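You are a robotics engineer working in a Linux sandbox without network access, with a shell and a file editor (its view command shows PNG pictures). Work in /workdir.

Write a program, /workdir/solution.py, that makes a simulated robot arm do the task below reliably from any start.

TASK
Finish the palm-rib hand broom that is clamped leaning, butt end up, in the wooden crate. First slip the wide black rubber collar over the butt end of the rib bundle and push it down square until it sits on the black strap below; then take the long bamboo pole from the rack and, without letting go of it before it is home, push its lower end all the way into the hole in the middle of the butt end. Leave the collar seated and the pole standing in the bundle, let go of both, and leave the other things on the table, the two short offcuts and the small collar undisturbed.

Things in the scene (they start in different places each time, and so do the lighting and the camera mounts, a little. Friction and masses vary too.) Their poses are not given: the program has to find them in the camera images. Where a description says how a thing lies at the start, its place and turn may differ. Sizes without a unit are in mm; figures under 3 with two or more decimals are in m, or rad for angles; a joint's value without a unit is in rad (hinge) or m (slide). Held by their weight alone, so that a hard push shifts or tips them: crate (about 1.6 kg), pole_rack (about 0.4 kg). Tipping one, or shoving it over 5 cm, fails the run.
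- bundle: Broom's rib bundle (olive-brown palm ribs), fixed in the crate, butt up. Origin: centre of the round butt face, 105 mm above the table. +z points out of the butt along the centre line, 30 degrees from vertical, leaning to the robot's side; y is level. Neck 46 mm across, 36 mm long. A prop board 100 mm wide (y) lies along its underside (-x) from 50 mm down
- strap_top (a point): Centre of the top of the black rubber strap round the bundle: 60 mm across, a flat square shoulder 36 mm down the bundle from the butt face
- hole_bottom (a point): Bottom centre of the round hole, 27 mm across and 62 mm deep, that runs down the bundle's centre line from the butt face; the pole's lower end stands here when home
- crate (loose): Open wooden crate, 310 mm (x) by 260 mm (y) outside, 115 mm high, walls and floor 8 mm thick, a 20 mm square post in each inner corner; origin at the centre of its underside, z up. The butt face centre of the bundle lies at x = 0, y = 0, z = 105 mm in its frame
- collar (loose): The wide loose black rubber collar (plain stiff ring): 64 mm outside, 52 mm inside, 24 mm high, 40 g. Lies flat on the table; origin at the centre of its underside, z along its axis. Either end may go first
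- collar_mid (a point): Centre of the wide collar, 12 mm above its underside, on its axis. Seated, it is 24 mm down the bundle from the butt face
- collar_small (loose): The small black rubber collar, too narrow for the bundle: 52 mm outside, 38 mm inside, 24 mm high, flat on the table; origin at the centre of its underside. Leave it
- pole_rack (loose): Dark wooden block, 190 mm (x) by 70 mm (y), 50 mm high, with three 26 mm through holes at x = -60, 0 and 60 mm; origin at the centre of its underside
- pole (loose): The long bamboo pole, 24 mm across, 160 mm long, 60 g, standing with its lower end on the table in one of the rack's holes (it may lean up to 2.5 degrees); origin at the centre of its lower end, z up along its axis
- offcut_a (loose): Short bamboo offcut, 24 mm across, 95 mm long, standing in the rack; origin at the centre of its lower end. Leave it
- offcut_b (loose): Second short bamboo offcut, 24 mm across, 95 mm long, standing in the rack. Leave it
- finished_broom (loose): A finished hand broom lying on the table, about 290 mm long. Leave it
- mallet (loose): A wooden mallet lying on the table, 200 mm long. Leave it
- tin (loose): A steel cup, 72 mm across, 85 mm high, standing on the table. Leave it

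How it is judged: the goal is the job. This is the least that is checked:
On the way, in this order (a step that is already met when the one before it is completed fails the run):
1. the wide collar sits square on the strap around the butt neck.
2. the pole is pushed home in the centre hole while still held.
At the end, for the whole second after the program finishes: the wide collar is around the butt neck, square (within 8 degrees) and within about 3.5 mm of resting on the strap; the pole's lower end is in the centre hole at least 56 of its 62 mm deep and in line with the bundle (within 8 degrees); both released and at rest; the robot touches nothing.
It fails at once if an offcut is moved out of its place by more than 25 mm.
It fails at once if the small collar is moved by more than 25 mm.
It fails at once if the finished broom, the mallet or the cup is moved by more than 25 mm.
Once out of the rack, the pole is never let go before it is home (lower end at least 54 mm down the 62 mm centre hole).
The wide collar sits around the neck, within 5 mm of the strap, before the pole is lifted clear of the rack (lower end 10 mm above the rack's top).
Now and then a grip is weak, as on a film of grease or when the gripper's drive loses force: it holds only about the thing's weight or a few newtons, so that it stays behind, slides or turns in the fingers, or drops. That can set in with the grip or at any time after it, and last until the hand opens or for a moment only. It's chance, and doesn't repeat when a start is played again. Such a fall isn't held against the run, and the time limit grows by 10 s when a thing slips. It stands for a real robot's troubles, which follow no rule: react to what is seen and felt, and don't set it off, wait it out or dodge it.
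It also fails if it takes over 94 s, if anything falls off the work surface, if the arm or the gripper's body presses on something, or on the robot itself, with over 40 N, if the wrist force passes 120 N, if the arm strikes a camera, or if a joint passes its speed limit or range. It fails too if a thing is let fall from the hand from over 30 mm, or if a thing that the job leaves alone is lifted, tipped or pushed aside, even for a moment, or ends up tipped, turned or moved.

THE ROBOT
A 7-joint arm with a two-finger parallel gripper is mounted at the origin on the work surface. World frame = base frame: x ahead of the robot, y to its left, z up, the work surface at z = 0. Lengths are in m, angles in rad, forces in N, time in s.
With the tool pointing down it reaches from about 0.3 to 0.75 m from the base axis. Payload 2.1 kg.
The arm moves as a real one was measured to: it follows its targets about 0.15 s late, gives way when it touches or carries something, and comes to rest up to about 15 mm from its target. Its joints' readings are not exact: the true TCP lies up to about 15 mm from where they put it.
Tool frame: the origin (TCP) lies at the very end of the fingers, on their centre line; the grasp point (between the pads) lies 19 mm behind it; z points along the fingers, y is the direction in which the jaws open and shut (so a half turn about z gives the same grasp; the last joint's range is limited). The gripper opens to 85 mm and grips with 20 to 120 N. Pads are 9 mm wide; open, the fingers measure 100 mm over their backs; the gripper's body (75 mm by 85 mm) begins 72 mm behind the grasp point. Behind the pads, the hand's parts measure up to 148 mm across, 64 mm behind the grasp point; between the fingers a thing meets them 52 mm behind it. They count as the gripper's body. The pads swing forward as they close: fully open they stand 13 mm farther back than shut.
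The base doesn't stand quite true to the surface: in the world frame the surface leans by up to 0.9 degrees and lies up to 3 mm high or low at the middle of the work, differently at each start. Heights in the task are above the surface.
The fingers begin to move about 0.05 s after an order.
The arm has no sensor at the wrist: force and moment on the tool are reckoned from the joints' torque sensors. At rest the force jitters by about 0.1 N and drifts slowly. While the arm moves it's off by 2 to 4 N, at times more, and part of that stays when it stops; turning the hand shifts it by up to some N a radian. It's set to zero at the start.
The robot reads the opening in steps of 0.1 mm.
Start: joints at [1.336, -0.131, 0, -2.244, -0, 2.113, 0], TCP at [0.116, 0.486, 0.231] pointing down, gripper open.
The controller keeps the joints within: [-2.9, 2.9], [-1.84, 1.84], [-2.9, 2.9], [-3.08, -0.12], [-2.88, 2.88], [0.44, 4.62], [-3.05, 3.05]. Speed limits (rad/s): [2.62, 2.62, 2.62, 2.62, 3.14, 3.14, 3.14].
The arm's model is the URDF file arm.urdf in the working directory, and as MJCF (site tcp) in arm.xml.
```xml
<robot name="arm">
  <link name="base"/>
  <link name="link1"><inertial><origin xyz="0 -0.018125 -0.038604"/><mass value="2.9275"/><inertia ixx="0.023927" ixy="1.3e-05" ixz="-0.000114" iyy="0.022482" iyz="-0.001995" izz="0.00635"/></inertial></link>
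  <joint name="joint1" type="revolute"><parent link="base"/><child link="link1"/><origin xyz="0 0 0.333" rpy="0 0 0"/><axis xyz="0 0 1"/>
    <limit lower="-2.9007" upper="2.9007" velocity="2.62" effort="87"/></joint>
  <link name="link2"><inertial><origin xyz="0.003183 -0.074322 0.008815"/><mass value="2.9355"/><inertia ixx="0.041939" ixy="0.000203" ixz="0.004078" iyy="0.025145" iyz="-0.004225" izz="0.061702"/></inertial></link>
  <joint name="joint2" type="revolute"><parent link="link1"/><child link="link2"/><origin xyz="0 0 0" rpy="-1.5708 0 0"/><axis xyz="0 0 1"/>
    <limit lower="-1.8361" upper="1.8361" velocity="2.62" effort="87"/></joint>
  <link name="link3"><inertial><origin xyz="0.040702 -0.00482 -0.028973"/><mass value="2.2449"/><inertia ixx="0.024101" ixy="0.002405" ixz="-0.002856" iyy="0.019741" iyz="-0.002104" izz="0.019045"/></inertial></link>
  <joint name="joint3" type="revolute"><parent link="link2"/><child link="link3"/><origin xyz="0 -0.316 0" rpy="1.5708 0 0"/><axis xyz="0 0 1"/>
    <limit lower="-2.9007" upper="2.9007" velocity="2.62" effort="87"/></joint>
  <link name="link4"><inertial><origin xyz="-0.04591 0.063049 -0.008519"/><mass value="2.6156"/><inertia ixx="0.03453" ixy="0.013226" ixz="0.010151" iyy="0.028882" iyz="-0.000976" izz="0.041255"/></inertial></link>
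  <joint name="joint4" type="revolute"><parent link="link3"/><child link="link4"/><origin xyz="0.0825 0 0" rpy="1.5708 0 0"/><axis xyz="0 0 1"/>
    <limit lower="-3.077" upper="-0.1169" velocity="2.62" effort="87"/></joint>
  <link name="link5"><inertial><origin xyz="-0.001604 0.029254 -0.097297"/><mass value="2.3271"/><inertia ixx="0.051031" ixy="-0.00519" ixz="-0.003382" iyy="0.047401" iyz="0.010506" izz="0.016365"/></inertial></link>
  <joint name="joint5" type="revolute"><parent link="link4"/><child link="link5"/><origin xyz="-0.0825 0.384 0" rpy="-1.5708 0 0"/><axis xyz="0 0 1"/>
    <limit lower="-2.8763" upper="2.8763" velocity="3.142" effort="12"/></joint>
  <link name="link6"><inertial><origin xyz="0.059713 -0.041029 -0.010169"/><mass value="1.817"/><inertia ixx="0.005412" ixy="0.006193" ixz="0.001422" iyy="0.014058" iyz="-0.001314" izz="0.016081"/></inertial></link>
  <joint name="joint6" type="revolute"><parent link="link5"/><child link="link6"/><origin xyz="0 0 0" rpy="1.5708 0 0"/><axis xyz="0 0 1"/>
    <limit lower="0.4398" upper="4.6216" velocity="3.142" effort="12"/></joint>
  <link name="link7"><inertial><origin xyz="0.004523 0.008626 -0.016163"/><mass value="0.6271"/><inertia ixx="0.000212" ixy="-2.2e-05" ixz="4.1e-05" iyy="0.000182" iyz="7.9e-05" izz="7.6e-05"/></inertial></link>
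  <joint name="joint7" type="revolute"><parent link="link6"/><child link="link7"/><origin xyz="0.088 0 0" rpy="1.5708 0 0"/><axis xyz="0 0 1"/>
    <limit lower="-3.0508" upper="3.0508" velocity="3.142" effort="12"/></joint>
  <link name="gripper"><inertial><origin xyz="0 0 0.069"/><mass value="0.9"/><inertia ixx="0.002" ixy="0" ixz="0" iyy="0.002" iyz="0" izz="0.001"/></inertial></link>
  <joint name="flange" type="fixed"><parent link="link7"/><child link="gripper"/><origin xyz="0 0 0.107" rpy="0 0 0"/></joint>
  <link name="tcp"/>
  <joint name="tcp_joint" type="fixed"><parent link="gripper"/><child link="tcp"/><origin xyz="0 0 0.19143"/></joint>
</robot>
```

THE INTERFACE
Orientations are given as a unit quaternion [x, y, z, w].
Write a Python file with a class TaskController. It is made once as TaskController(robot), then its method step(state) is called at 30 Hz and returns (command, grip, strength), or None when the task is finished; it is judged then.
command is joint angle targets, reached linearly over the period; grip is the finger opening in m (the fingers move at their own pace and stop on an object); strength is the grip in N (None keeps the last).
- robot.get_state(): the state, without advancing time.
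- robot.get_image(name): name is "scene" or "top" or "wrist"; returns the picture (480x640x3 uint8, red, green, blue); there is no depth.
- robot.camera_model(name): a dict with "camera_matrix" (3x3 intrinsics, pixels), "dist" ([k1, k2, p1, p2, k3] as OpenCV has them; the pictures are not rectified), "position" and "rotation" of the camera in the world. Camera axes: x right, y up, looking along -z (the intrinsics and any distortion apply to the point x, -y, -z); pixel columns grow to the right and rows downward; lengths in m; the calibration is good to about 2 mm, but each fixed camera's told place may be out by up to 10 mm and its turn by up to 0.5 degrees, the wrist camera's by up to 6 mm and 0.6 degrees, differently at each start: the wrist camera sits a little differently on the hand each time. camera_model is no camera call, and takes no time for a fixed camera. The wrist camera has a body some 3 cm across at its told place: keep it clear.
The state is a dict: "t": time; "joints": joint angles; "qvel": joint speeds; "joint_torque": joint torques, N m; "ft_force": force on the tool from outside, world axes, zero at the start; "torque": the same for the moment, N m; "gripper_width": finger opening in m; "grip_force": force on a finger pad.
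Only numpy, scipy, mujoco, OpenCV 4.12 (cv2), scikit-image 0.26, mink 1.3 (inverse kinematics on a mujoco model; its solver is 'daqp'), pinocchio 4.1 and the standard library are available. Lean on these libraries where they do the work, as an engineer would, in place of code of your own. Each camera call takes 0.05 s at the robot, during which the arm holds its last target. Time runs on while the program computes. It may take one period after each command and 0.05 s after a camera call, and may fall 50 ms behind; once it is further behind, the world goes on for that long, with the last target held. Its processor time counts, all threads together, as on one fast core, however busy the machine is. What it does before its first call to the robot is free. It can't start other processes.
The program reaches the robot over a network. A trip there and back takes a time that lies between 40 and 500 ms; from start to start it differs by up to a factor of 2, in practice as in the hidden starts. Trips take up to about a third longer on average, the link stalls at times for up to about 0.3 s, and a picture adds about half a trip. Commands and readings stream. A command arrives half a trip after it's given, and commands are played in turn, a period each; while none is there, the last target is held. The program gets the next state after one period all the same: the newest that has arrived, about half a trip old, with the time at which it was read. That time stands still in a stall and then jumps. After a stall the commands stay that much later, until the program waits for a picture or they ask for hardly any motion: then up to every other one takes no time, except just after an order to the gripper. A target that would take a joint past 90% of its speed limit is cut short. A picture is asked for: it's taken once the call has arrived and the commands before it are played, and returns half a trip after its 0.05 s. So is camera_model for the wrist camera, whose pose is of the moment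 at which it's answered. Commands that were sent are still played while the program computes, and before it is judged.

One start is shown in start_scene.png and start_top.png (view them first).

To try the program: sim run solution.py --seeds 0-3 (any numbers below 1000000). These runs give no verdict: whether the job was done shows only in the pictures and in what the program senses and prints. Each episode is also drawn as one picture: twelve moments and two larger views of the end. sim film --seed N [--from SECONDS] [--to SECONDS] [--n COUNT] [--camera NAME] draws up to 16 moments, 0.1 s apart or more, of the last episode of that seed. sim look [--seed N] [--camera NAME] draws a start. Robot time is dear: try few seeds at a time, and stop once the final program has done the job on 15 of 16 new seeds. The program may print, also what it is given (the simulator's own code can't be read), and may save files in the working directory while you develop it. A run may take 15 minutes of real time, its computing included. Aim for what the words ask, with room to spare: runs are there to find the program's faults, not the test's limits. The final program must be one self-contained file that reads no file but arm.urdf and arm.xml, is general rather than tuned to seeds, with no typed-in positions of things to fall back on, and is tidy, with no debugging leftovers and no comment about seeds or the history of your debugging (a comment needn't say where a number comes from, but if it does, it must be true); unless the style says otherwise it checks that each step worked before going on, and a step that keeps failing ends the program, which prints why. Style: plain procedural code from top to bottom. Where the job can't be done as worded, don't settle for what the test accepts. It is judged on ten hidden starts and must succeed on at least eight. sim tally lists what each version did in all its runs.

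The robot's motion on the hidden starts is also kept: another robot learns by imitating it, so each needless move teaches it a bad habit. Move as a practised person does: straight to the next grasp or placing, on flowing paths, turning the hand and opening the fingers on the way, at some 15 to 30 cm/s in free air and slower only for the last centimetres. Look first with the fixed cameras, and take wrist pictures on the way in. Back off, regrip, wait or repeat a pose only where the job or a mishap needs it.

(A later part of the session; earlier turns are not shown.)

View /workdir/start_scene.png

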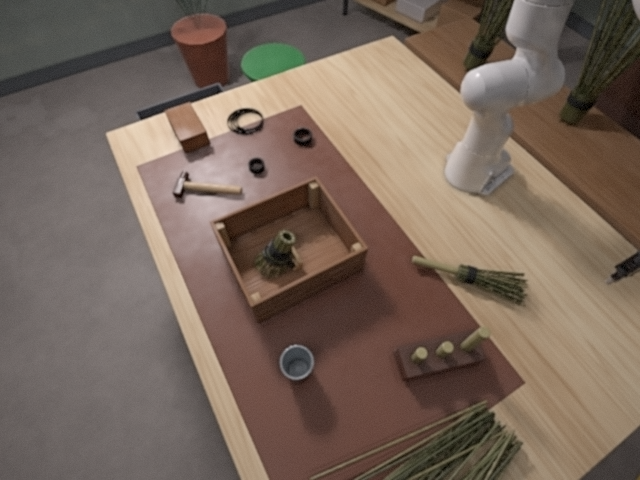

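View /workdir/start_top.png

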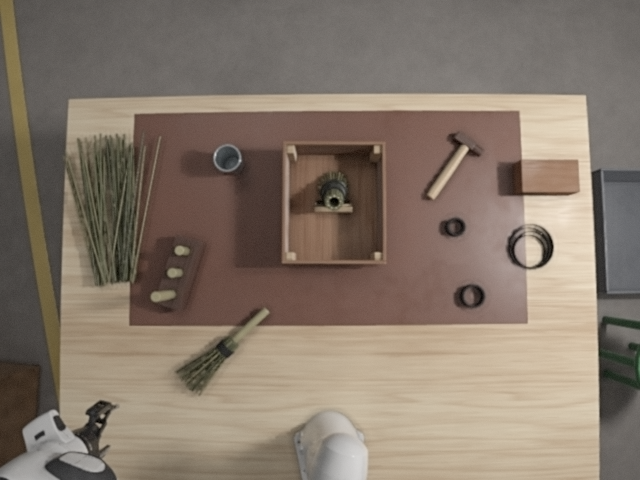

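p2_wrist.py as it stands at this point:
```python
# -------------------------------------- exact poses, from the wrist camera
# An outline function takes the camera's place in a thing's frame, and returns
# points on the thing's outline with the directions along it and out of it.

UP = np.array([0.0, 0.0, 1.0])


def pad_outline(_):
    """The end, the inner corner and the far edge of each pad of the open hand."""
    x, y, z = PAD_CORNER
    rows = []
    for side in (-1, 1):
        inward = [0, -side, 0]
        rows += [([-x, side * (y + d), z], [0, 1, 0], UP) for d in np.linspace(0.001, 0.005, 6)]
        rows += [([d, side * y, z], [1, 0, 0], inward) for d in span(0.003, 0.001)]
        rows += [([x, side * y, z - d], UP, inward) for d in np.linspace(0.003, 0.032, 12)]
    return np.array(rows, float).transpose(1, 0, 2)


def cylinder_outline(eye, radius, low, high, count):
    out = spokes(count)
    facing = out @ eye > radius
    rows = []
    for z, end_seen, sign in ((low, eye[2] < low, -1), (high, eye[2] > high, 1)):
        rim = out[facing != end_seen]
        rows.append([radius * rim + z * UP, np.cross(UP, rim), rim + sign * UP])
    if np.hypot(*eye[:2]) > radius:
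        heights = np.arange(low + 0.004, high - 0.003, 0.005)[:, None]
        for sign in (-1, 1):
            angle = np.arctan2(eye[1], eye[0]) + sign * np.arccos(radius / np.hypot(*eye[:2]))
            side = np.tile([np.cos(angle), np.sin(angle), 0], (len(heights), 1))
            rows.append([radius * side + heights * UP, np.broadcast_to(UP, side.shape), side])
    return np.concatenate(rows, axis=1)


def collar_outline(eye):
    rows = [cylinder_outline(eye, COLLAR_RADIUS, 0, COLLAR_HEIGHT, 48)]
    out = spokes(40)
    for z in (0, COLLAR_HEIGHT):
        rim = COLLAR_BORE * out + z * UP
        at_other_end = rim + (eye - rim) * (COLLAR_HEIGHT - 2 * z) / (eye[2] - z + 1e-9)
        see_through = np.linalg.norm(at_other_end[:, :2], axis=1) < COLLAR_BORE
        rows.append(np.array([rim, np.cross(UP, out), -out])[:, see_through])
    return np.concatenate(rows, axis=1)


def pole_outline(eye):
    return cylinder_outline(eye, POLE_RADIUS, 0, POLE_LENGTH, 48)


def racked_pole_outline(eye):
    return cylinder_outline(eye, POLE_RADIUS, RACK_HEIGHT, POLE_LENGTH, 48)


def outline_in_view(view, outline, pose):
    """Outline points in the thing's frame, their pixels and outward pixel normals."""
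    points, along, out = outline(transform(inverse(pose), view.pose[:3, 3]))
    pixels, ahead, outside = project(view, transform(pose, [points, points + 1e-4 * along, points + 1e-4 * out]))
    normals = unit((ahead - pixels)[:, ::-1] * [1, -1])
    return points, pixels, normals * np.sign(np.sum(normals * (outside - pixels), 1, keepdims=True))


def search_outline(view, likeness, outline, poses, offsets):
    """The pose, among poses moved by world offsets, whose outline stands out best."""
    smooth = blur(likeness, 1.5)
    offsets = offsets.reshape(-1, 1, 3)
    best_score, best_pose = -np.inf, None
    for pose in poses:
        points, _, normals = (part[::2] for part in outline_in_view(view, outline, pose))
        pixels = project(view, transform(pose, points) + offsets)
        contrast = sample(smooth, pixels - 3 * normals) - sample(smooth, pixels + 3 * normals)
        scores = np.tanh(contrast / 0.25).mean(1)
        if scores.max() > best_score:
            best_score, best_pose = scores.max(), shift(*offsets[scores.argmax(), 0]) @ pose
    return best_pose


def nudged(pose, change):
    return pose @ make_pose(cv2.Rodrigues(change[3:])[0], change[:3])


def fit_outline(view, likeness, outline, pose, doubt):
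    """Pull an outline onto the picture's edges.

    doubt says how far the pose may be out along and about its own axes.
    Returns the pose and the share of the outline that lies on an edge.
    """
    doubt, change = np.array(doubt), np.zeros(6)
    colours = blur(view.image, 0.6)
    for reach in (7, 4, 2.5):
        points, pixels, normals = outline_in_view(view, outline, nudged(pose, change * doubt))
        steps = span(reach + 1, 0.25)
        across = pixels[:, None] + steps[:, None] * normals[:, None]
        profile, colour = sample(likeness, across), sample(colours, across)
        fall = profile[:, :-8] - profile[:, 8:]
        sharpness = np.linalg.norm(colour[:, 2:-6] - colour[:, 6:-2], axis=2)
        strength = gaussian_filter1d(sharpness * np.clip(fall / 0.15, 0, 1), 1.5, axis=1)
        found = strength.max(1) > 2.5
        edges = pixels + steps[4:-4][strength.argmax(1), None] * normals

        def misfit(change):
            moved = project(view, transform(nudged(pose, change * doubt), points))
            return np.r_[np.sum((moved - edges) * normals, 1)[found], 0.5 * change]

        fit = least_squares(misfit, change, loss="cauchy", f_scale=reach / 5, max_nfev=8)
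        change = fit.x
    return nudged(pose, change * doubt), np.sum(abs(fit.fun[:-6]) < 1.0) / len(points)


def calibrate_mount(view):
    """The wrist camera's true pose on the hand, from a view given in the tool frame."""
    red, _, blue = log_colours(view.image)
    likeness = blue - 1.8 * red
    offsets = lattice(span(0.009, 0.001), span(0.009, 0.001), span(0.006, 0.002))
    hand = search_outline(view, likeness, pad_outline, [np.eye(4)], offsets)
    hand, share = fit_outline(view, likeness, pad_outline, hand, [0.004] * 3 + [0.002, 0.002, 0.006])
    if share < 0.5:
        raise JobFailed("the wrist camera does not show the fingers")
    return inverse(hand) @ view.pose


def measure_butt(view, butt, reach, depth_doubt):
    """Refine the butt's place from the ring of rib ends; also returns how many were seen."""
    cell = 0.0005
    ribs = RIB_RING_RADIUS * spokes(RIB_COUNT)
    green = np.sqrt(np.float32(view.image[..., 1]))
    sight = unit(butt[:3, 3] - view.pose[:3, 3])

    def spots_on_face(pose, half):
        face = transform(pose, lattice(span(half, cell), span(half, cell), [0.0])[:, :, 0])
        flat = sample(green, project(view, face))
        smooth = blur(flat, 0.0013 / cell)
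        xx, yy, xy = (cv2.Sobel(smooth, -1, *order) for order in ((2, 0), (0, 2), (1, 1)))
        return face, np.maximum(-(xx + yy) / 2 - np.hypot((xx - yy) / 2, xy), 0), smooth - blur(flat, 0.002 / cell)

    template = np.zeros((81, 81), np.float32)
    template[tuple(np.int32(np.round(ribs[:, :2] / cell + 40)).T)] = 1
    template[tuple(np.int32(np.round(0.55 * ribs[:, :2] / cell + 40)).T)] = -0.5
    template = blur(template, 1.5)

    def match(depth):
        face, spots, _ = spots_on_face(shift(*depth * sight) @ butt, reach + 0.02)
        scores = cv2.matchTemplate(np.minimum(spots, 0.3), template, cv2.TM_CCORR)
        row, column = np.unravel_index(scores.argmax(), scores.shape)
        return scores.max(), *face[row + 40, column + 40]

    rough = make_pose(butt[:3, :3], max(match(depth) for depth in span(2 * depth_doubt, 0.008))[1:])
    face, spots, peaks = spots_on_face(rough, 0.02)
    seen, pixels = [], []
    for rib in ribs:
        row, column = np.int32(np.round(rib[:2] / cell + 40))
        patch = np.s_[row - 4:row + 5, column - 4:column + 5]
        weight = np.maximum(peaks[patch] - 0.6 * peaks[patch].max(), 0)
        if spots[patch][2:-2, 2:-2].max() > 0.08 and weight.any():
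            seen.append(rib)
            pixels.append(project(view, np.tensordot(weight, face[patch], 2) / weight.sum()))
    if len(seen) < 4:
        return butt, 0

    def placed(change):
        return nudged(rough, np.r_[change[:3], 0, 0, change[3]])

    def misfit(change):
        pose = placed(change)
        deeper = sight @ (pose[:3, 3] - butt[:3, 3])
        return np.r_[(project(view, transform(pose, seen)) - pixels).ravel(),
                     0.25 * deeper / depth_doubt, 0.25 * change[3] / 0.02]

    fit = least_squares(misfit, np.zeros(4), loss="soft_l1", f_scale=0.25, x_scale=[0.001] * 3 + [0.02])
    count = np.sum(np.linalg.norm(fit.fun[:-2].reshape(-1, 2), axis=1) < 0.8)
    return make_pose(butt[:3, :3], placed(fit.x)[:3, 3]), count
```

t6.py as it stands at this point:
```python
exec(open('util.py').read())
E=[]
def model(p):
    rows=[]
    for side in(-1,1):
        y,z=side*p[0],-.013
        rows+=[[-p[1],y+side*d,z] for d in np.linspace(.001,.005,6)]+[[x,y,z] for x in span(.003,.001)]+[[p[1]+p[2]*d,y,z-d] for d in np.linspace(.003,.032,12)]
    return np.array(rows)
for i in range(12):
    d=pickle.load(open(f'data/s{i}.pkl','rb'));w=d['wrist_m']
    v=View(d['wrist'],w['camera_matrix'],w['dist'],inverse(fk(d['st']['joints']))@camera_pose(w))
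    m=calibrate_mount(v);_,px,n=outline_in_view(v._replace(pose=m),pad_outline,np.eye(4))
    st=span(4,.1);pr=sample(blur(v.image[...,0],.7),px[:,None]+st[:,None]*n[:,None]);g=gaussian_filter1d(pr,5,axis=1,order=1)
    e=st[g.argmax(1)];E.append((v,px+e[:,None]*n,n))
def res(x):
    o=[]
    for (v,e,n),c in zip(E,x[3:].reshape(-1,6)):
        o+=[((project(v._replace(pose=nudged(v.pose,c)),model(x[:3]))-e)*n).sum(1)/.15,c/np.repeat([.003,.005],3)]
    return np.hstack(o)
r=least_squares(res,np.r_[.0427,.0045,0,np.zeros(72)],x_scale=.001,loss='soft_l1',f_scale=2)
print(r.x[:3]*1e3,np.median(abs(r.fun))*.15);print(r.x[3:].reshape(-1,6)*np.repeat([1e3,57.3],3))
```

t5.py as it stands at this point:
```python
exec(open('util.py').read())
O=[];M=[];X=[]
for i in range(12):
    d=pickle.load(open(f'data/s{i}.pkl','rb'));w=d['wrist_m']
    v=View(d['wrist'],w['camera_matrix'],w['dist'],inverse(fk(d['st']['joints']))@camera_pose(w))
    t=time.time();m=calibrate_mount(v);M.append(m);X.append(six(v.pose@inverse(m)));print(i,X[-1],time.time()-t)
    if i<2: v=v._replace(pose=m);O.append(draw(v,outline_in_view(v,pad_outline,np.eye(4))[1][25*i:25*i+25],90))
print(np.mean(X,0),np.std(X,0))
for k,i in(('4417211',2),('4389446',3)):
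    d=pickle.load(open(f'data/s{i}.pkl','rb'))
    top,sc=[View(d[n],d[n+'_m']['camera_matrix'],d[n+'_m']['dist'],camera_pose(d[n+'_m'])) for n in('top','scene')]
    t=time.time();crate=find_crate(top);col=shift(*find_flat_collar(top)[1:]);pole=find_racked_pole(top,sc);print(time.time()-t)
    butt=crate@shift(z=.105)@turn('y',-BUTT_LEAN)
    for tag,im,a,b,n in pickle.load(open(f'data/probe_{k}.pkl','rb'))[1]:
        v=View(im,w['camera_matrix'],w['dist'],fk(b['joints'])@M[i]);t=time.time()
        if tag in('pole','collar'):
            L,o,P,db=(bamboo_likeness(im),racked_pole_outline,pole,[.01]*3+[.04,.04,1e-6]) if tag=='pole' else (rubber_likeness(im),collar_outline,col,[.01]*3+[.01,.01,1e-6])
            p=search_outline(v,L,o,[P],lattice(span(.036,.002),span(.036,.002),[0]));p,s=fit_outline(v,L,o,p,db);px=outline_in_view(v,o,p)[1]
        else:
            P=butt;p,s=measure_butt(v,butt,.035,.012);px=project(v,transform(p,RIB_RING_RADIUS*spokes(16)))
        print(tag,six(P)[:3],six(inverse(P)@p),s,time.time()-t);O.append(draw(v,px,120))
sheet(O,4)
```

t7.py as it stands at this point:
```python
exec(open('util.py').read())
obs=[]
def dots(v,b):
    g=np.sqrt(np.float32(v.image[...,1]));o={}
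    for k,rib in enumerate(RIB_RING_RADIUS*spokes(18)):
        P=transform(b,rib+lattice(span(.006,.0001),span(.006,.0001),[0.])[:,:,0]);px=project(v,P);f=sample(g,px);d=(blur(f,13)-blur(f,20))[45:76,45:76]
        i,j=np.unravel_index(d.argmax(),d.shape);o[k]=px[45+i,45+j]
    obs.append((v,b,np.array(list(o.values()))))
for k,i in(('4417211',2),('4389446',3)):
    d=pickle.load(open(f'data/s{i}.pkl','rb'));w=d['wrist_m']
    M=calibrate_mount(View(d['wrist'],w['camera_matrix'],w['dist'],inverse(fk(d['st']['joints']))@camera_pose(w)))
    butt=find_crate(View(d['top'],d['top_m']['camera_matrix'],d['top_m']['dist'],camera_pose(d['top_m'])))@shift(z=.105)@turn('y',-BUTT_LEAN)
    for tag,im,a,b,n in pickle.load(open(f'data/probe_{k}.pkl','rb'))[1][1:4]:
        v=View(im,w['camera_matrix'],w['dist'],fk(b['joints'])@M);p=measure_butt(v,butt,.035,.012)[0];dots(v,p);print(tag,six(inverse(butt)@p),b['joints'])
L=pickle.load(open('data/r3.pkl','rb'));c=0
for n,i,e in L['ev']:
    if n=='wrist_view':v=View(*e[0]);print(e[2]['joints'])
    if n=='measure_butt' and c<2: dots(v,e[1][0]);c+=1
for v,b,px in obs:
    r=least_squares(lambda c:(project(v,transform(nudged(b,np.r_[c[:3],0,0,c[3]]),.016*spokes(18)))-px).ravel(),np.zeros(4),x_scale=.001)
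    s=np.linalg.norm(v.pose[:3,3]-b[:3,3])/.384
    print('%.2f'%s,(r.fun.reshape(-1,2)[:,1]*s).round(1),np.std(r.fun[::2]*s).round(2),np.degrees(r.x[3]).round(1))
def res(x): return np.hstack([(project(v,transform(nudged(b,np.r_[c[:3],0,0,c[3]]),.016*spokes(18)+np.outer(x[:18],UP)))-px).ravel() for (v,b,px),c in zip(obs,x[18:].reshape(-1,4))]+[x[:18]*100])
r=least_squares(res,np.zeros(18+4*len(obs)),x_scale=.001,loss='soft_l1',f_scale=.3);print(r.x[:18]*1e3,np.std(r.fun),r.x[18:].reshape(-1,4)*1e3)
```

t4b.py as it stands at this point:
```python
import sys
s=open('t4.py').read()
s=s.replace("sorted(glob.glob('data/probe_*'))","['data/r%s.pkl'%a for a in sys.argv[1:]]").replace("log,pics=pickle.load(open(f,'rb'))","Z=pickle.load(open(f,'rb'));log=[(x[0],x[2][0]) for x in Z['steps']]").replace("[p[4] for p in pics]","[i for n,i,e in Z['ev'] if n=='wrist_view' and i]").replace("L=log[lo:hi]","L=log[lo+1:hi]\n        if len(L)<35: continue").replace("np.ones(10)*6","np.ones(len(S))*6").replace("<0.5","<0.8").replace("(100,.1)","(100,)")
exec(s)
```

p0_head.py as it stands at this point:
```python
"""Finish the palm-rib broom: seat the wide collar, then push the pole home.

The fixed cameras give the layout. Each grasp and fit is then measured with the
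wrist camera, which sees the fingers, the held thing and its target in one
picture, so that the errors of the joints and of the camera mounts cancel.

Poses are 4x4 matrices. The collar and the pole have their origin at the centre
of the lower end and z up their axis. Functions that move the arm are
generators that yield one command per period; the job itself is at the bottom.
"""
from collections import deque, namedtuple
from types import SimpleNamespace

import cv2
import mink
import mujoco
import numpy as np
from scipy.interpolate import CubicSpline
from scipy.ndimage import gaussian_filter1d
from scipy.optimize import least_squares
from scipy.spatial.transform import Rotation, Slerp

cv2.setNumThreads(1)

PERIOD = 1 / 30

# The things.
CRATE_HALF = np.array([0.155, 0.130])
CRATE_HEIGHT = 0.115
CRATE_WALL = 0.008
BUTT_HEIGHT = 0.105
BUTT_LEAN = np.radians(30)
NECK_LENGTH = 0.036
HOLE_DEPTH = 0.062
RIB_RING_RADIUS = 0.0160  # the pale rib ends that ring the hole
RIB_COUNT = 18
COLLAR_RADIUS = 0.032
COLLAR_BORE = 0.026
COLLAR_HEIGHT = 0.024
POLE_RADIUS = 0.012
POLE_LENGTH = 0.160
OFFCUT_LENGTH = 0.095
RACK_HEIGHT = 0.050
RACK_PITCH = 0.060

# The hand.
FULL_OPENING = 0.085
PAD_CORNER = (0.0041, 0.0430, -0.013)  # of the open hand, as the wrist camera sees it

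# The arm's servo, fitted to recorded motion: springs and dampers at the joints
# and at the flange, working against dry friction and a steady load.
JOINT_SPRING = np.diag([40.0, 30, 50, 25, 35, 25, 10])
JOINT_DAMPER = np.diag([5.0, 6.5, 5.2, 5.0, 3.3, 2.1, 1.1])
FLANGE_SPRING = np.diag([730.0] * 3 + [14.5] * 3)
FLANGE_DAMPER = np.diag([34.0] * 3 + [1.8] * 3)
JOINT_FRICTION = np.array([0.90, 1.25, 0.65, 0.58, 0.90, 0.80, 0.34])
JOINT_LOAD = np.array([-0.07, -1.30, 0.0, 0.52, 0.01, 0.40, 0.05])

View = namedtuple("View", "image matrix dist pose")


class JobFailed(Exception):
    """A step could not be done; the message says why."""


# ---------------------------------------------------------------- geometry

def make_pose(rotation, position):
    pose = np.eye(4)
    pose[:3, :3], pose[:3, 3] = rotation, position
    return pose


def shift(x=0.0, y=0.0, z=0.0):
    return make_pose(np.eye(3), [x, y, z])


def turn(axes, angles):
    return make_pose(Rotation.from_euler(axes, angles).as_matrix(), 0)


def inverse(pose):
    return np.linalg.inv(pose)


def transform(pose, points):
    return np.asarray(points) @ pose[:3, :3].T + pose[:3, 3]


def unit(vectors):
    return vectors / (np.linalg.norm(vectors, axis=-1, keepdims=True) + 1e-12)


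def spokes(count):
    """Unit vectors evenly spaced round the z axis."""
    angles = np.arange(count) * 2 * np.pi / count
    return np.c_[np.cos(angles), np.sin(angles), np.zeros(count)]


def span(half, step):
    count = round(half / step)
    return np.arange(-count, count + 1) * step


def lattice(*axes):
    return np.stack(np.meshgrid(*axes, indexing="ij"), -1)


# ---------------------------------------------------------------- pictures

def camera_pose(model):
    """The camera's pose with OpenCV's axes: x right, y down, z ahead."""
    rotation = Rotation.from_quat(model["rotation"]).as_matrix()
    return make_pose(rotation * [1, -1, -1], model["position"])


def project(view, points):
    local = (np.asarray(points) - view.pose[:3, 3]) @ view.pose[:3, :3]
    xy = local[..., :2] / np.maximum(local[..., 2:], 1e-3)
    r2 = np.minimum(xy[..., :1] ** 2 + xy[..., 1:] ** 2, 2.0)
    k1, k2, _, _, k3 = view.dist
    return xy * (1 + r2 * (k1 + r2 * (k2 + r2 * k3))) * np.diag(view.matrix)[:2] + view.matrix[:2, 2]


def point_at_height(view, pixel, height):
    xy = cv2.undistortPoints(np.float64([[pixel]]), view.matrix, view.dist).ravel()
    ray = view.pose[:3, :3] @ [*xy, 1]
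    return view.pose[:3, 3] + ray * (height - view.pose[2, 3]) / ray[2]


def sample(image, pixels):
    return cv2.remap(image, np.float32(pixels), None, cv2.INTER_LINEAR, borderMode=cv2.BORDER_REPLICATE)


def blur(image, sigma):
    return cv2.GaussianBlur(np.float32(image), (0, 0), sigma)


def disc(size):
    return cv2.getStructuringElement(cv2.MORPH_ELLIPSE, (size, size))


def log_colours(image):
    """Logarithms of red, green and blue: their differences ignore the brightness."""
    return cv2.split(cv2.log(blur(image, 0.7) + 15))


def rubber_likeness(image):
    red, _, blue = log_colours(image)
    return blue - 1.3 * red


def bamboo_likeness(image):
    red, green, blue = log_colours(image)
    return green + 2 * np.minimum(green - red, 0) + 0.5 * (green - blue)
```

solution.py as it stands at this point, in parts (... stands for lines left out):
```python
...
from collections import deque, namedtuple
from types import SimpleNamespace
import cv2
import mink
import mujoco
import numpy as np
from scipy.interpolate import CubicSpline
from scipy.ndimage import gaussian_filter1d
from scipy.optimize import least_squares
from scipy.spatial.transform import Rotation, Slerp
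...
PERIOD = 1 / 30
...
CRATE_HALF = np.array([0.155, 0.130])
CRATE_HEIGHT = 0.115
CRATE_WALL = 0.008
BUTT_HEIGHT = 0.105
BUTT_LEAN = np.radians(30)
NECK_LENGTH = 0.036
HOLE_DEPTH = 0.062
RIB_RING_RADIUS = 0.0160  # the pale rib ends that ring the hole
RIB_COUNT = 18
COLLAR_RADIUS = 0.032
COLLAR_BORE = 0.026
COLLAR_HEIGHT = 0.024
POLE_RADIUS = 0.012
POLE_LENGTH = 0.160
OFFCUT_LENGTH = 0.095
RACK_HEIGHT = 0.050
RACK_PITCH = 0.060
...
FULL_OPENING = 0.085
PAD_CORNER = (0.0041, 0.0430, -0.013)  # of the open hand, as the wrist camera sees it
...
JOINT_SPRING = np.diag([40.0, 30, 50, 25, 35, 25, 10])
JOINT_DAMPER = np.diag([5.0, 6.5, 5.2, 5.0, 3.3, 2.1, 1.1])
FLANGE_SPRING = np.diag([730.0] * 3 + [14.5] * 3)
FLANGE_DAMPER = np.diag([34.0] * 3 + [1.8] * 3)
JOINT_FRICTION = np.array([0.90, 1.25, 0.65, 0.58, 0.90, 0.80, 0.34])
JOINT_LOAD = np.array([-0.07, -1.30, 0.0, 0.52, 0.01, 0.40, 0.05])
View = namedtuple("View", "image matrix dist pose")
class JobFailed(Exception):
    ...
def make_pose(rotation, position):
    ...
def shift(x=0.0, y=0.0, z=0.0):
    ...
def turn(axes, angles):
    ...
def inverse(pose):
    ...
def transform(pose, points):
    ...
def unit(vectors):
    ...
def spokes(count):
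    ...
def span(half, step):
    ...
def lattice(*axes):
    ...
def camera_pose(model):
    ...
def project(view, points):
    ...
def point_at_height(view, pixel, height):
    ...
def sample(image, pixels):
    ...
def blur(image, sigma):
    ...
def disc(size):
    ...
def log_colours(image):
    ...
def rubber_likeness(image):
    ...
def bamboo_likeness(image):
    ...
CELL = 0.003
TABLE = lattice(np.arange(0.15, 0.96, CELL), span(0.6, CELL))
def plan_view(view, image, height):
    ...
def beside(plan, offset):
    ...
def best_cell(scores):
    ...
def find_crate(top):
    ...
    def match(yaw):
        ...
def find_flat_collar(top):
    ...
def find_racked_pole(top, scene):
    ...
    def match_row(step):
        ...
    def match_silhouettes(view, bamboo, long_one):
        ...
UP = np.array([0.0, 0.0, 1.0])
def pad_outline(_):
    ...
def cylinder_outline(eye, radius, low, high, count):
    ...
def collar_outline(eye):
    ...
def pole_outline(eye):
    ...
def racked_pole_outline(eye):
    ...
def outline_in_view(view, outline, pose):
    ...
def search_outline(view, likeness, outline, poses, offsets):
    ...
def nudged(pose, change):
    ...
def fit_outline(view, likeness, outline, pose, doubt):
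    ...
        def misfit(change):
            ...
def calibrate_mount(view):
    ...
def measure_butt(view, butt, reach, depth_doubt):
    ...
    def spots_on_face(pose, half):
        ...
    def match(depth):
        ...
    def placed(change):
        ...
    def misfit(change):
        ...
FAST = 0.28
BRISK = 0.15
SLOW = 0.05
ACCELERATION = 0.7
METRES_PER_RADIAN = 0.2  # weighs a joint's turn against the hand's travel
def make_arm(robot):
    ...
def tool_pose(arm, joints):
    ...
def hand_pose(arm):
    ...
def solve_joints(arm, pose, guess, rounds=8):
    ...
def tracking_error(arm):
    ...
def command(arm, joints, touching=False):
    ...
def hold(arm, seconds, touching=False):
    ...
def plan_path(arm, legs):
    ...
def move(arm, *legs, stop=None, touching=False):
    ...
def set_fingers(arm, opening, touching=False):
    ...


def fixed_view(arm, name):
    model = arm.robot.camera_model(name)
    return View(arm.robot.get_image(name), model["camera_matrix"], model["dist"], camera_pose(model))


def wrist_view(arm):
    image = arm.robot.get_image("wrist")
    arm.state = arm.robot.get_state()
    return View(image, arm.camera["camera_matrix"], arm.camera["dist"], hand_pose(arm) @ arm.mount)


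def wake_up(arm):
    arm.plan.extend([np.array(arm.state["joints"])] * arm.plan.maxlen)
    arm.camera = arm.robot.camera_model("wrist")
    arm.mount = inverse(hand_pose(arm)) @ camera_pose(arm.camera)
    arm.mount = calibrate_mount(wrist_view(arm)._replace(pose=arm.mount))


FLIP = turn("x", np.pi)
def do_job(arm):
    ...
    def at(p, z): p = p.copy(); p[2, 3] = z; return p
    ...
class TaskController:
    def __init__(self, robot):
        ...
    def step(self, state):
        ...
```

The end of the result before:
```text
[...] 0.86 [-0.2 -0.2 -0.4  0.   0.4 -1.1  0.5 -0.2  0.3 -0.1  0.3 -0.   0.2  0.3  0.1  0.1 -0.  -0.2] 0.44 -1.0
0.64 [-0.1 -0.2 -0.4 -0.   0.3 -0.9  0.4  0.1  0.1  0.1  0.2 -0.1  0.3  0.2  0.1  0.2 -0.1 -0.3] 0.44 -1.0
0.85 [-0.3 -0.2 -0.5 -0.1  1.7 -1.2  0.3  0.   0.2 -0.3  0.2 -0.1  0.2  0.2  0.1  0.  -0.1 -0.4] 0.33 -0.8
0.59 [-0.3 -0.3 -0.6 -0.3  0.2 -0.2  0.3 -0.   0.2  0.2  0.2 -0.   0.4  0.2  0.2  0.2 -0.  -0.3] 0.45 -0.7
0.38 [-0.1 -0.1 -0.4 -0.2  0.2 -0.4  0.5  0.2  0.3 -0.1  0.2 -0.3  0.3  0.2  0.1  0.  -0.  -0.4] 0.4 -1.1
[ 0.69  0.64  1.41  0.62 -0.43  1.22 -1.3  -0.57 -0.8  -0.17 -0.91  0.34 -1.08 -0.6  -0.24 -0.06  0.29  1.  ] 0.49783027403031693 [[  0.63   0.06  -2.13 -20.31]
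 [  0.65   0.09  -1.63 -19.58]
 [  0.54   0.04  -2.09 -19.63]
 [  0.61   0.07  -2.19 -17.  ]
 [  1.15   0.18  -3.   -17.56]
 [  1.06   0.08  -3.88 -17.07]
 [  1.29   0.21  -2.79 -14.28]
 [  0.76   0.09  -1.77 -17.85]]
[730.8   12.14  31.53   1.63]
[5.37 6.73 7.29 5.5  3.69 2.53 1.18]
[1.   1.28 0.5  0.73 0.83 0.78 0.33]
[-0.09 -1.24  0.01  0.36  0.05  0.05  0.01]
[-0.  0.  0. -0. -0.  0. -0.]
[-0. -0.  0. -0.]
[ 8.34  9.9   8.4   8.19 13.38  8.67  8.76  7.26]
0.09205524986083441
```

```bash
cd /workdir; cat >> t7.py <<'E'
def hole(eye):
    o=spokes(36);return np.array([.0135*o,np.cross(UP,o),-o])
R=[];O=[]
for v,b,px in obs:
    r=least_squares(lambda c:(project(v,transform(nudged(b,np.r_[c[:3],0,0,0]),.016*spokes(18)))-px).ravel(),np.zeros(3),x_scale=.001);b=nudged(b,np.r_[r.x,0,0,0])
    vv=v._replace(pose=inverse(b)@v.pose)
    P=np.array([point_at_height(vv,p,0) for p in px]);R.append(P)
    st=np.arange(.012,.0146,.00005);pr=sample(blur(v.image[...,1],.5)**.7,project(vv,spokes(72)[:,None]*st[:,None]));e=st[gaussian_filter1d(pr,3,axis=1,order=1).argmax(1)]
    c=least_squares(lambda c:(spokes(72)[:,:2]@c[:2]+c[2]-e*1e3),[0,0,13.5],loss='cauchy',f_scale=.2).x;print('hole',c)
    O.append(sample(v.image[...,::-1].copy(),project(vv,lattice(span(.025,.0001),span(.025,.0001),[0.])[:,:,0])));cv2.circle(O[-1],(250,250),135,(0,0,255))
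R=np.array(R);M=np.median(R,0);print(np.median(abs(R-M))*1e3)
print(np.linalg.norm(M,axis=1)*1e3,np.degrees(np.arctan2(M[:,1],M[:,0]))%360,sep='\n');print((M[:,:2]*1e3).round(1).tolist())
sheet(O,4)
E
python3 t7.py | tail -12
```

View /workdir/m.png

```text
hole [-0.01  0.04 13.63]
hole [ 0.01  0.22 13.89]
hole [-0.11 -0.11 13.6 ]
hole [-0.01  0.04 13.76]
hole [-0.04  0.26 13.87]
hole [-0.11 -0.24 13.59]
hole [-0.31 -0.   13.67]
hole [ 0.02  0.27 13.98]
0.022310271067378824
[16.17 16.17 16.62 16.31 16.43 14.53 16.09 15.72 16.18 16.   16.18 15.8  16.04 16.01 15.99 15.95 16.02 16.31]
[359.76  18.92  39.19  59.58  80.51  95.64 120.4  139.93 159.22 178.82 198.26 218.55 237.65 258.02 278.51 298.64 319.05 339.28]
[[16.2, -0.1], [15.3, 5.2], [12.9, 10.5], [8.3, 14.1], [2.7, 16.2], [-1.4, 14.5], [-8.1, 13.9], [-12.0, 10.1], [-15.1, 5.7], [-16.0, 0.3], [-15.4, -5.1], [-12.4, -9.8], [-8.6, -13.6], [-3.3, -15.7], [2.4, -15.8], [7.6, -14.0], [12.1, -10.5], [15.3, -5.8]]
```

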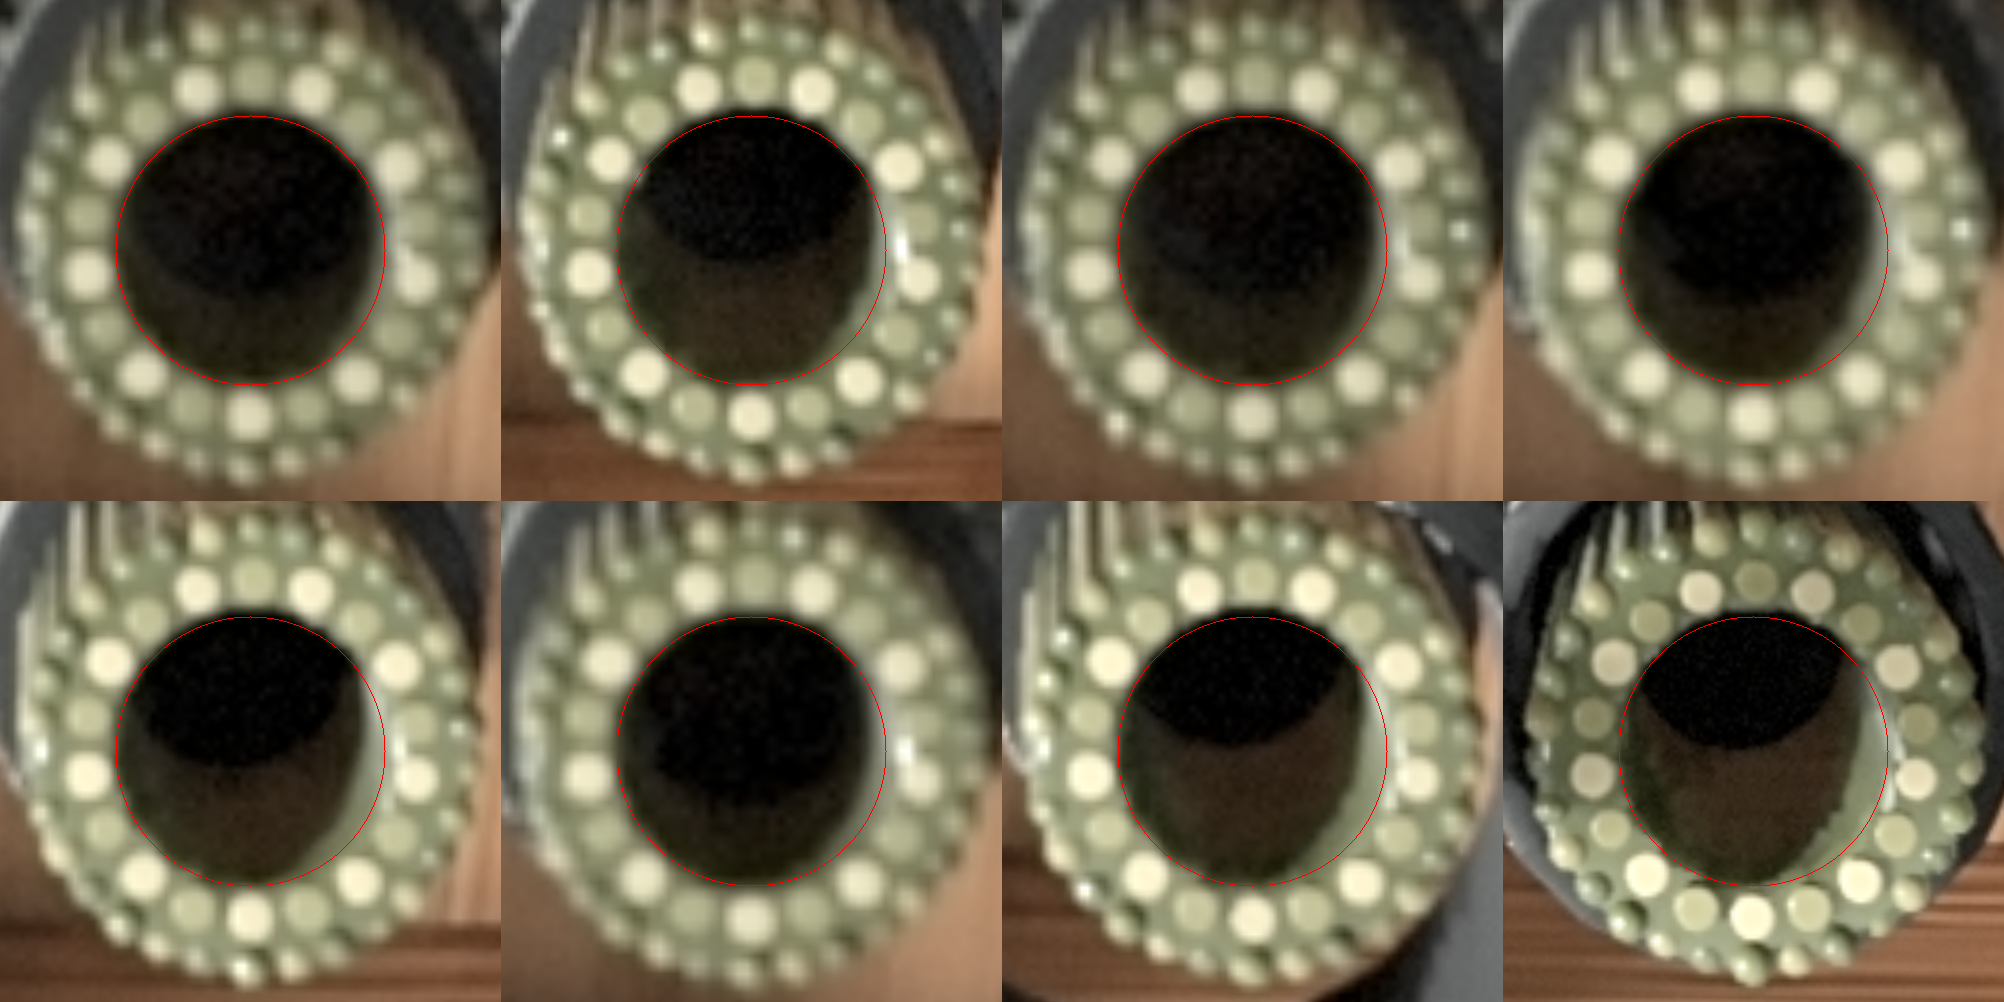

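```bash
cd /workdir; python3 - <<'E'
s=open('p2_wrist.py').read()
s=s[:s.index('def measure_butt')]+'''def search_butt(view, butt, reach, depths):
    """The butt's place to a millimetre or two: a ring of pale spots round a plain middle."""
    cell = 0.0005
    green = np.sqrt(np.float32(view.image[..., 1]))
    sight = unit(butt[:3, 3] - view.pose[:3, 3])
    plane = transform(butt, lattice(span(reach + 0.02, cell), span(reach + 0.02, cell), [0.0])[:, :, 0])
    template = np.zeros((81, 81))
    for size, weight in ((1.0, 1.0), (0.55, -0.5)):
        template[tuple(np.int32(size * RIB_RING_RADIUS * spokes(RIB_COUNT)[:, :2] / cell + 40.5).T)] = weight

    def match(depth):
        face = plane + depth * sight
        smooth = blur(sample(green, project(view, face)), 2.6)
        xx, yy, xy = (cv2.Sobel(smooth, -1, *order) for order in ((2, 0), (0, 2), (1, 1)))
        spots = np.clip(-(xx + yy) / 2 - np.hypot((xx - yy) / 2, xy), 0, 0.3)
        scores = cv2.matchTemplate(spots, blur(template, 1.5), cv2.TM_CCORR)
        row, column = np.unravel_index(scores.argmax(), scores.shape)
        return scores.max(), *face[row + 40, column + 40]

    return make_pose(butt[:3, :3], max(match(depth) for depth in depths)[1:])


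def find_rib_ends(view, butt, clutter):
    """The rib ends that show clear of the clutter pixels: places on the butt, and pixels."""
    rows = 20
    ring = np.roll(spokes(rows * RIB_COUNT), rows // 2, axis=0)
    ring = np.vstack([ring[-rows:], ring, ring[:rows]])
    pixels = project(view, transform(butt, ring[:, None] * (RIB_RING_RADIUS + span(0.003, 0.0003))[:, None]))
    spots = blur(cv2.morphologyEx(sample(blur(view.image[..., 1], 0.5), pixels),
                                  cv2.MORPH_TOPHAT, np.ones((rows + 5, 1))), 1.5)
    found = []
    for index, rib in enumerate(RIB_RING_RADIUS * spokes(RIB_COUNT), 1):
        patch = np.s_[index * rows:(index + 1) * rows + 1]
        peak = spots[patch][5:-5, 5:-5].max()
        if peak > 5:
            weight = np.clip(spots[patch] / peak - 0.4, 0, 0.4)
            pixel = np.tensordot(weight, pixels[patch], 2) / weight.sum()
            if np.all(np.linalg.norm(clutter - pixel, axis=1) > 3):
                found.append([*rib, *pixel])
    return np.hsplit(np.reshape(found, (-1, 5)), [3])


def measure_butt(view, butt, reach, depth_doubt, clutter=np.zeros((0, 2))):
    """The butt's exact place, from its rib ends, or None if too few of them agree."""
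    sight = unit(butt[:3, 3] - view.pose[:3, 3])
    rough = search_butt(view, butt, reach, span(1.5 * depth_doubt, 0.012))

    def placed(change):
        return nudged(rough, np.r_[change[:3], 0, 0, change[3]])

    def misfit(change, ribs, pixels, weights):
        pose = placed(change)
        deeper = sight @ (pose[:3, 3] - butt[:3, 3])
        errors = (project(view, transform(pose, ribs)) - pixels) * weights[:, None]
        return np.r_[errors.ravel() / 0.3, deeper / depth_doubt, change[3] / 0.03]

    change = np.zeros(4)
    for tolerance in (3.0, 1.0, 0.5):
        ribs, pixels = find_rib_ends(view, placed(change), clutter)
        if len(ribs) < 5:
            return None
        errors = np.linalg.norm(project(view, transform(placed(change), ribs)) - pixels, axis=1)
        weights = 1 / (1 + (errors / tolerance) ** 2)
        change = least_squares(misfit, change, x_scale=[0.001] * 3 + [0.02], args=(ribs, pixels, weights)).x
    return make_pose(butt[:3, :3], placed(change)[:3, 3]) if np.sum(errors < 0.6) >= 5 else None


'''
open('p2_wrist.py','w').write(s)
E
sed -i 's/^RIB_RING_RADIUS = 0.0160/RIB_RING_RADIUS = 0.0168/' p0_head.py
cat > t8.py <<'E'
exec(open('util.py').read())
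def rep(tag,v,butt,cl=np.zeros((0,2))):
    t=time.time();p=measure_butt(v,butt,.035,.012,cl);t=time.time()-t
    ribs,px=find_rib_ends(v,p,cl);r=least_squares(lambda c:(project(v,transform(nudged(p,np.r_[c[:3],0,0,c[3]]),ribs))-px).ravel(),np.zeros(4),x_scale=.001,loss='cauchy',f_scale=.3)
    print(tag,six(inverse(butt)@p)[:3],'%.3f'%t,np.linalg.norm(r.fun.reshape(-1,2),axis=1))
for k,i in(('4417211',2),('4389446',3)):
    d=pickle.load(open(f'data/s{i}.pkl','rb'));w=d['wrist_m']
    M=calibrate_mount(View(d['wrist'],w['camera_matrix'],w['dist'],inverse(fk(d['st']['joints']))@camera_pose(w)))
    butt=find_crate(View(d['top'],d['top_m']['camera_matrix'],d['top_m']['dist'],camera_pose(d['top_m'])))@shift(z=.105)@turn('y',-BUTT_LEAN)
    for tag,im,a,b,n in pickle.load(open(f'data/probe_{k}.pkl','rb'))[1][1:4]:
        rep(tag,View(im,w['camera_matrix'],w['dist'],fk(b['joints'])@M),butt)
L=pickle.load(open('data/r3.pkl','rb'))['ev'];c=0
V=[e for n,i,e in L if n=='wrist_view']
for k in(3,4,5,8,9,10):
    v=View(*V[k][0]);rep(k,v,butt,*([outline_in_view(v,pole_outline,V[k][1]@shift(.0004,-.0009,.121)@FLIP)[1]] if k>7 else []))
E
python3 t8.py
cat > t9.py <<'E'
exec(open('util.py').read())
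import sys
Z=pickle.load(open('data/r%s.pkl'%sys.argv[1],'rb'))['steps'];arm=make_arm(None)
for i in range(int(sys.argv[2]),int(sys.argv[3]),2):
    st=Z[i][0];print(i,'%.2f'%st['t'],((Z[i][1]-Z[int(sys.argv[3])][1])*1e3).round(),((st['joints']-Z[int(sys.argv[3])][1])*1e3).round(),((Z[i][2][0]-Z[i][1])*1e3).round())
E
python3 t9.py 3 526 604
```

```text
far [ 3.25 -1.4   6.67] 0.023 [0.37 0.15 0.2  0.21 0.21 0.5  0.21 0.11 0.15 0.18 0.31 0.4  0.22 0.15 0.44 0.43 0.35 0.89]
near [0.98 1.04 4.53] 0.021 [0.25 0.17 0.26 0.26 0.63 1.5  0.35 0.33 0.21 0.31 0.08 0.37 0.42 0.23 0.39 0.26 0.59 0.43]
far2 [ 3.39 -0.64  5.02] 0.021 [0.35 0.24 0.14 0.58 0.48 0.89 0.26 0.11 0.09 0.17 0.15 0.37 0.23 0.19 0.37 0.36 0.47 1.07]
far [11.    2.96  2.08] 0.022 [0.33 0.52 0.16 0.17 0.41 0.88 0.18 0.65 0.11 0.12 0.24 0.21 0.51 0.25 0.47 0.48 0.67 0.48]
near [10.77  6.22 -1.41] 0.020 [0.1  0.5  0.22 0.52 0.55 1.13 0.31 0.3  0.1  0.39 0.18 0.36 0.44 0.08 0.28 0.19 0.25 0.68]
far2 [11.48  3.47 -0.23] 0.020 [0.09 0.13 0.14 0.13 0.59 1.21 0.29 0.32 0.06 0.54 0.22 0.29 0.41 0.48 0.32 0.55 0.44 0.56]
3 [10.35  7.53 -0.79] 0.021 [0.29 0.51 0.36 0.41 0.41 0.62 0.33 0.3  0.23 0.26 0.31 0.37 0.55 0.18 0.41 0.3  0.44 0.68]
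4 [ 9.93  7.15 -2.52] 0.022 [0.24 1.28 0.74 0.4  0.34 1.82 0.77 0.16 0.82 1.31 0.41 0.7  1.14 0.2  0.27 4.83 0.29 1.3 ]
5 [ 9.73  7.09 -1.93] 0.022 [0.18 0.97 0.52 0.36 0.79 2.51 0.65 0.47 0.74 0.86 0.32 0.62 1.16 0.3  0.82 1.46 0.25 0.92]
8 [12.7   3.68 -1.83] 0.021 [2.23 2.04 0.29 0.65 0.17 0.27 0.17 0.23 0.43 0.04 0.39 0.27 0.11]
9 [12.23  4.3  -1.24] 0.021 [0.32 1.07 0.15 0.28 0.27 0.15 0.32 0.57 0.65 0.65 0.1 ]
10 [11.95  5.09 -1.04] 0.021 [0.15 0.42 0.07 0.27 0.99 0.06 0.08]
526 21.12 [ 121. -240.  -31.   92.  -96. -387.  127.] [ 263.  -57.  -26.  303. -122. -541.  219.] [-47. -71.  12. -88.  47. 100. -59.]
528 21.19 [  92. -265.  -37.   52.  -88. -348.  102.] [ 233. -107.  -29.  247. -122. -505.  204.] [-21. -42. -11. -73.  30. 105. -46.]
530 21.25 [  73. -275.  -49.   19.  -88. -305.   84.] [ 205. -148.  -31.  201. -121. -474.  189.] [-10.  13. -13. -43.  12. 113. -30.]
532 21.31 [  61. -263.  -58.   -3.  -87. -259.   72.] [ 177. -185.  -32.  157. -114. -442.  169.] [-10.  94.  11.   7.  33. 116. -29.]
534 21.37 [  54. -233.  -59.  -11.  -84. -216.   65.] [ 147. -218.  -32.  117. -105. -411.  147.] [-10. 109.  23.  21.  36. 105. -25.]
536 21.46 [  50. -196.  -56.  -12.  -79. -177.   62.] [ 102. -259.  -34.   59.  -87. -358.  108.] [-18.  80.  29.  10.  35.  95. -27.]
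538 21.52 [  47. -161.  -54.  -12.  -75. -143.   59.] [  82. -273.  -42.   26.  -84. -321.   90.] [-18.  53.  25.   7.  33.  75. -27.]
540 21.57 [  45. -135.  -52.  -11.  -73. -118.   57.] [  68. -274.  -52.    1.  -84. -280.   76.] [-16.  19.  23.   2.  30.  49. -25.]
542 21.64 [  44. -121.  -50.  -10.  -71. -105.   56.] [  58. -255.  -57.  -15.  -83. -233.   67.] [-15.   1.  21.  -2.  28.  34. -24.]
544 21.72 [  44. -115.  -50.  -10.  -71.  -99.   56.] [  56. -211.  -56.  -18.  -79. -185.   64.] [-15.   2.  20.   0.  27.  30. -24.]
546 21.77 [  44. -114.  -50.  -10.  -70.  -98.   56.] [  54. -173.  -52.  -18.  -76. -148.   63.] [-14.  10.  18.   4.  25.  31. -24.]
548 21.85 [  44. -114.  -50.  -10.  -70.  -98.   56.] [  52. -133.  -49.  -16.  -72. -111.   61.] [-13.  15.  14.  10.  22.  19. -24.]
550 21.92 [  44. -114.  -50.  -10.  -70.  -98.   55.] [  49. -110.  -48.  -12.  -70.  -94.   59.] [-12.  -1.  12.   7.  26.  -7. -27.]
552 22.27 [  43. -114.  -48.   -9.  -68.  -98.   54.] [  44. -102.  -47.   -5.  -70.  -89.   57.] [-22. -15.  26.   2.  33. -20. -30.]
554 22.36 [  38. -111.  -42.   -8.  -60.  -97.   48.] [  44. -102.  -47.   -5.  -70.  -89.   57.] [-33.  21.  39.  20.  46. -12. -39.]
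556 22.42 [  29. -106.  -31.   -6.  -46.  -96.   38.] [  44. -102.  -47.   -5.  -70.  -89.   57.] [-38.  30.  43.  23.  52.  -1. -44.]
558 22.48 [ 18. -97. -19.  -2. -30. -94.  26.] [  44. -102.  -47.   -5.  -70.  -89.   57.] [-37.  44.  40.  20.  49.  35. -44.]
560 22.55 [  8. -86.  -8.   3. -18. -91.  16.] [  43. -102.  -47.   -5.  -69.  -90.   56.] [-29.  36.  30.  17.  38.  32. -36.]
562 22.62 [  2. -77.  -3.   8. -13. -90.  12.] [  40. -101.  -43.   -5.  -62.  -92.   51.] [-18.   3.  19.   1.  28.  23. -28.]
564 22.67 [  0. -75.  -1.   9. -12. -89.  11.] [  34. -100.  -35.   -5.  -51.  -92.   43.] [-16.  -3.  18.  -1.  27.  17. -26.]
566 22.74 [  0. -74.  -1.   9. -12. -89.  10.] [ 21. -94. -21.  -2. -32. -92.  28.] [-17.  -6.  19.   0.  27.   6. -27.]
568 22.82 [  0. -74.  -1.   9. -12. -89.  10.] [  7. -81.  -7.   4. -16. -91.  14.] [-18. -11.  19.  -1.  26.   2. -26.]
570 23.18 [  0. -75.  -1.   9. -12. -89.  10.] [ -0. -70.  -0.  10. -10. -90.   9.] [-18. -31.  20.  -9.  28. -10. -28.]
572 23.24 [ -0. -78.  -1.   7. -11. -91.   9.] [ -1. -70.  -0.  10. -10. -90.   9.] [-19. -61.  21. -23.  30. -34. -30.]
574 23.32 [ -0. -86.  -0.   4.  -8. -94.   7.] [ -1. -70.  -0.  10. -10. -90.   9.] [-19. -66.  20. -25.  31. -36. -31.]
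576 23.37 [ -1. -95.  -0.  -0.  -6. -98.   5.] [ -1. -70.  -0.  10. -10. -90.   9.] [-18. -58.  19. -22.  30. -33. -30.]
578 23.43 [  -1. -103.   -0.   -5.   -4. -100.    3.] [ -1. -70.  -0.  10. -10. -90.   9.] [-15. -47.  16. -20.  30. -26. -30.]
580 23.51 [  -1. -107.   -0.   -9.   -2.  -98.    1.] [ -1. -73.   0.   9. -10. -91.   8.] [-15.  -6.  16. -16.  30.  38. -30.]
582 23.57 [  -1. -102.   -0.  -10.   -1.  -92.    0.] [ -1. -81.   1.   7.  -8. -96.   7.] [-17.  34.  19.   4.  28.  50. -28.]
584 23.65 [ -1. -93.   0. -10.  -1. -83.   0.] [  -1.  -94.    1.    1.   -5. -102.    4.] [-18.  25.  19.   2.  28.  44. -27.]
586 23.69 [ -1. -84.   0.  -9.  -1. -75.   0.] [  -2. -101.    1.   -2.   -4. -104.    3.] [-18.  27.  19.   6.  28.  41. -27.]
588 23.77 [ -1. -73.   0.  -8.  -0. -65.   0.] [  -2. -110.    1.   -9.   -1. -105.    1.] [-17.  29.  19.   9.  28.  40. -27.]
590 23.83 [ -0. -63.   0.  -7.  -0. -56.   0.] [  -2. -107.    1.  -11.   -0. -100.   -0.] [-15.  30.  18.   9.  28.  41. -27.]
592 23.91 [ -0. -52.   0.  -6.  -0. -46.   0.] [ -2. -96.   1. -11.  -0. -89.  -1.] [-14.  31.  17.   9.  28.  41. -27.]
594 23.98 [ -0. -40.   0.  -5.  -0. -35.   0.] [ -2. -86.   1. -11.  -0. -78.  -1.] [-13.  31.  16.  10.  28.  42. -27.]
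596 24.03 [ -0. -28.   0.  -3.  -0. -25.   0.] [ -2. -76.   1. -11.   0. -70.  -1.] [-11.  32.  15.  10.  28.  42. -27.]
598 24.10 [ -0. -16.   0.  -2.  -0. -14.   0.] [ -2. -66.   1.  -9.   0. -61.  -1.] [ -9.  33.  13.  10.  28.  43. -27.]
600 24.14 [-0. -3.  0. -0. -0. -3.  0.] [ -2. -59.   1.  -8.   0. -55.  -1.] [ -7.  33.  12.  10.  29.  43. -27.]
602 24.24 [0. 0. 0. 0. 0. 0. 0.] [ -2. -48.   1.  -4.   0. -44.  -1.] [ -7. -33.  11. -10.  28.   6. -26.]
```

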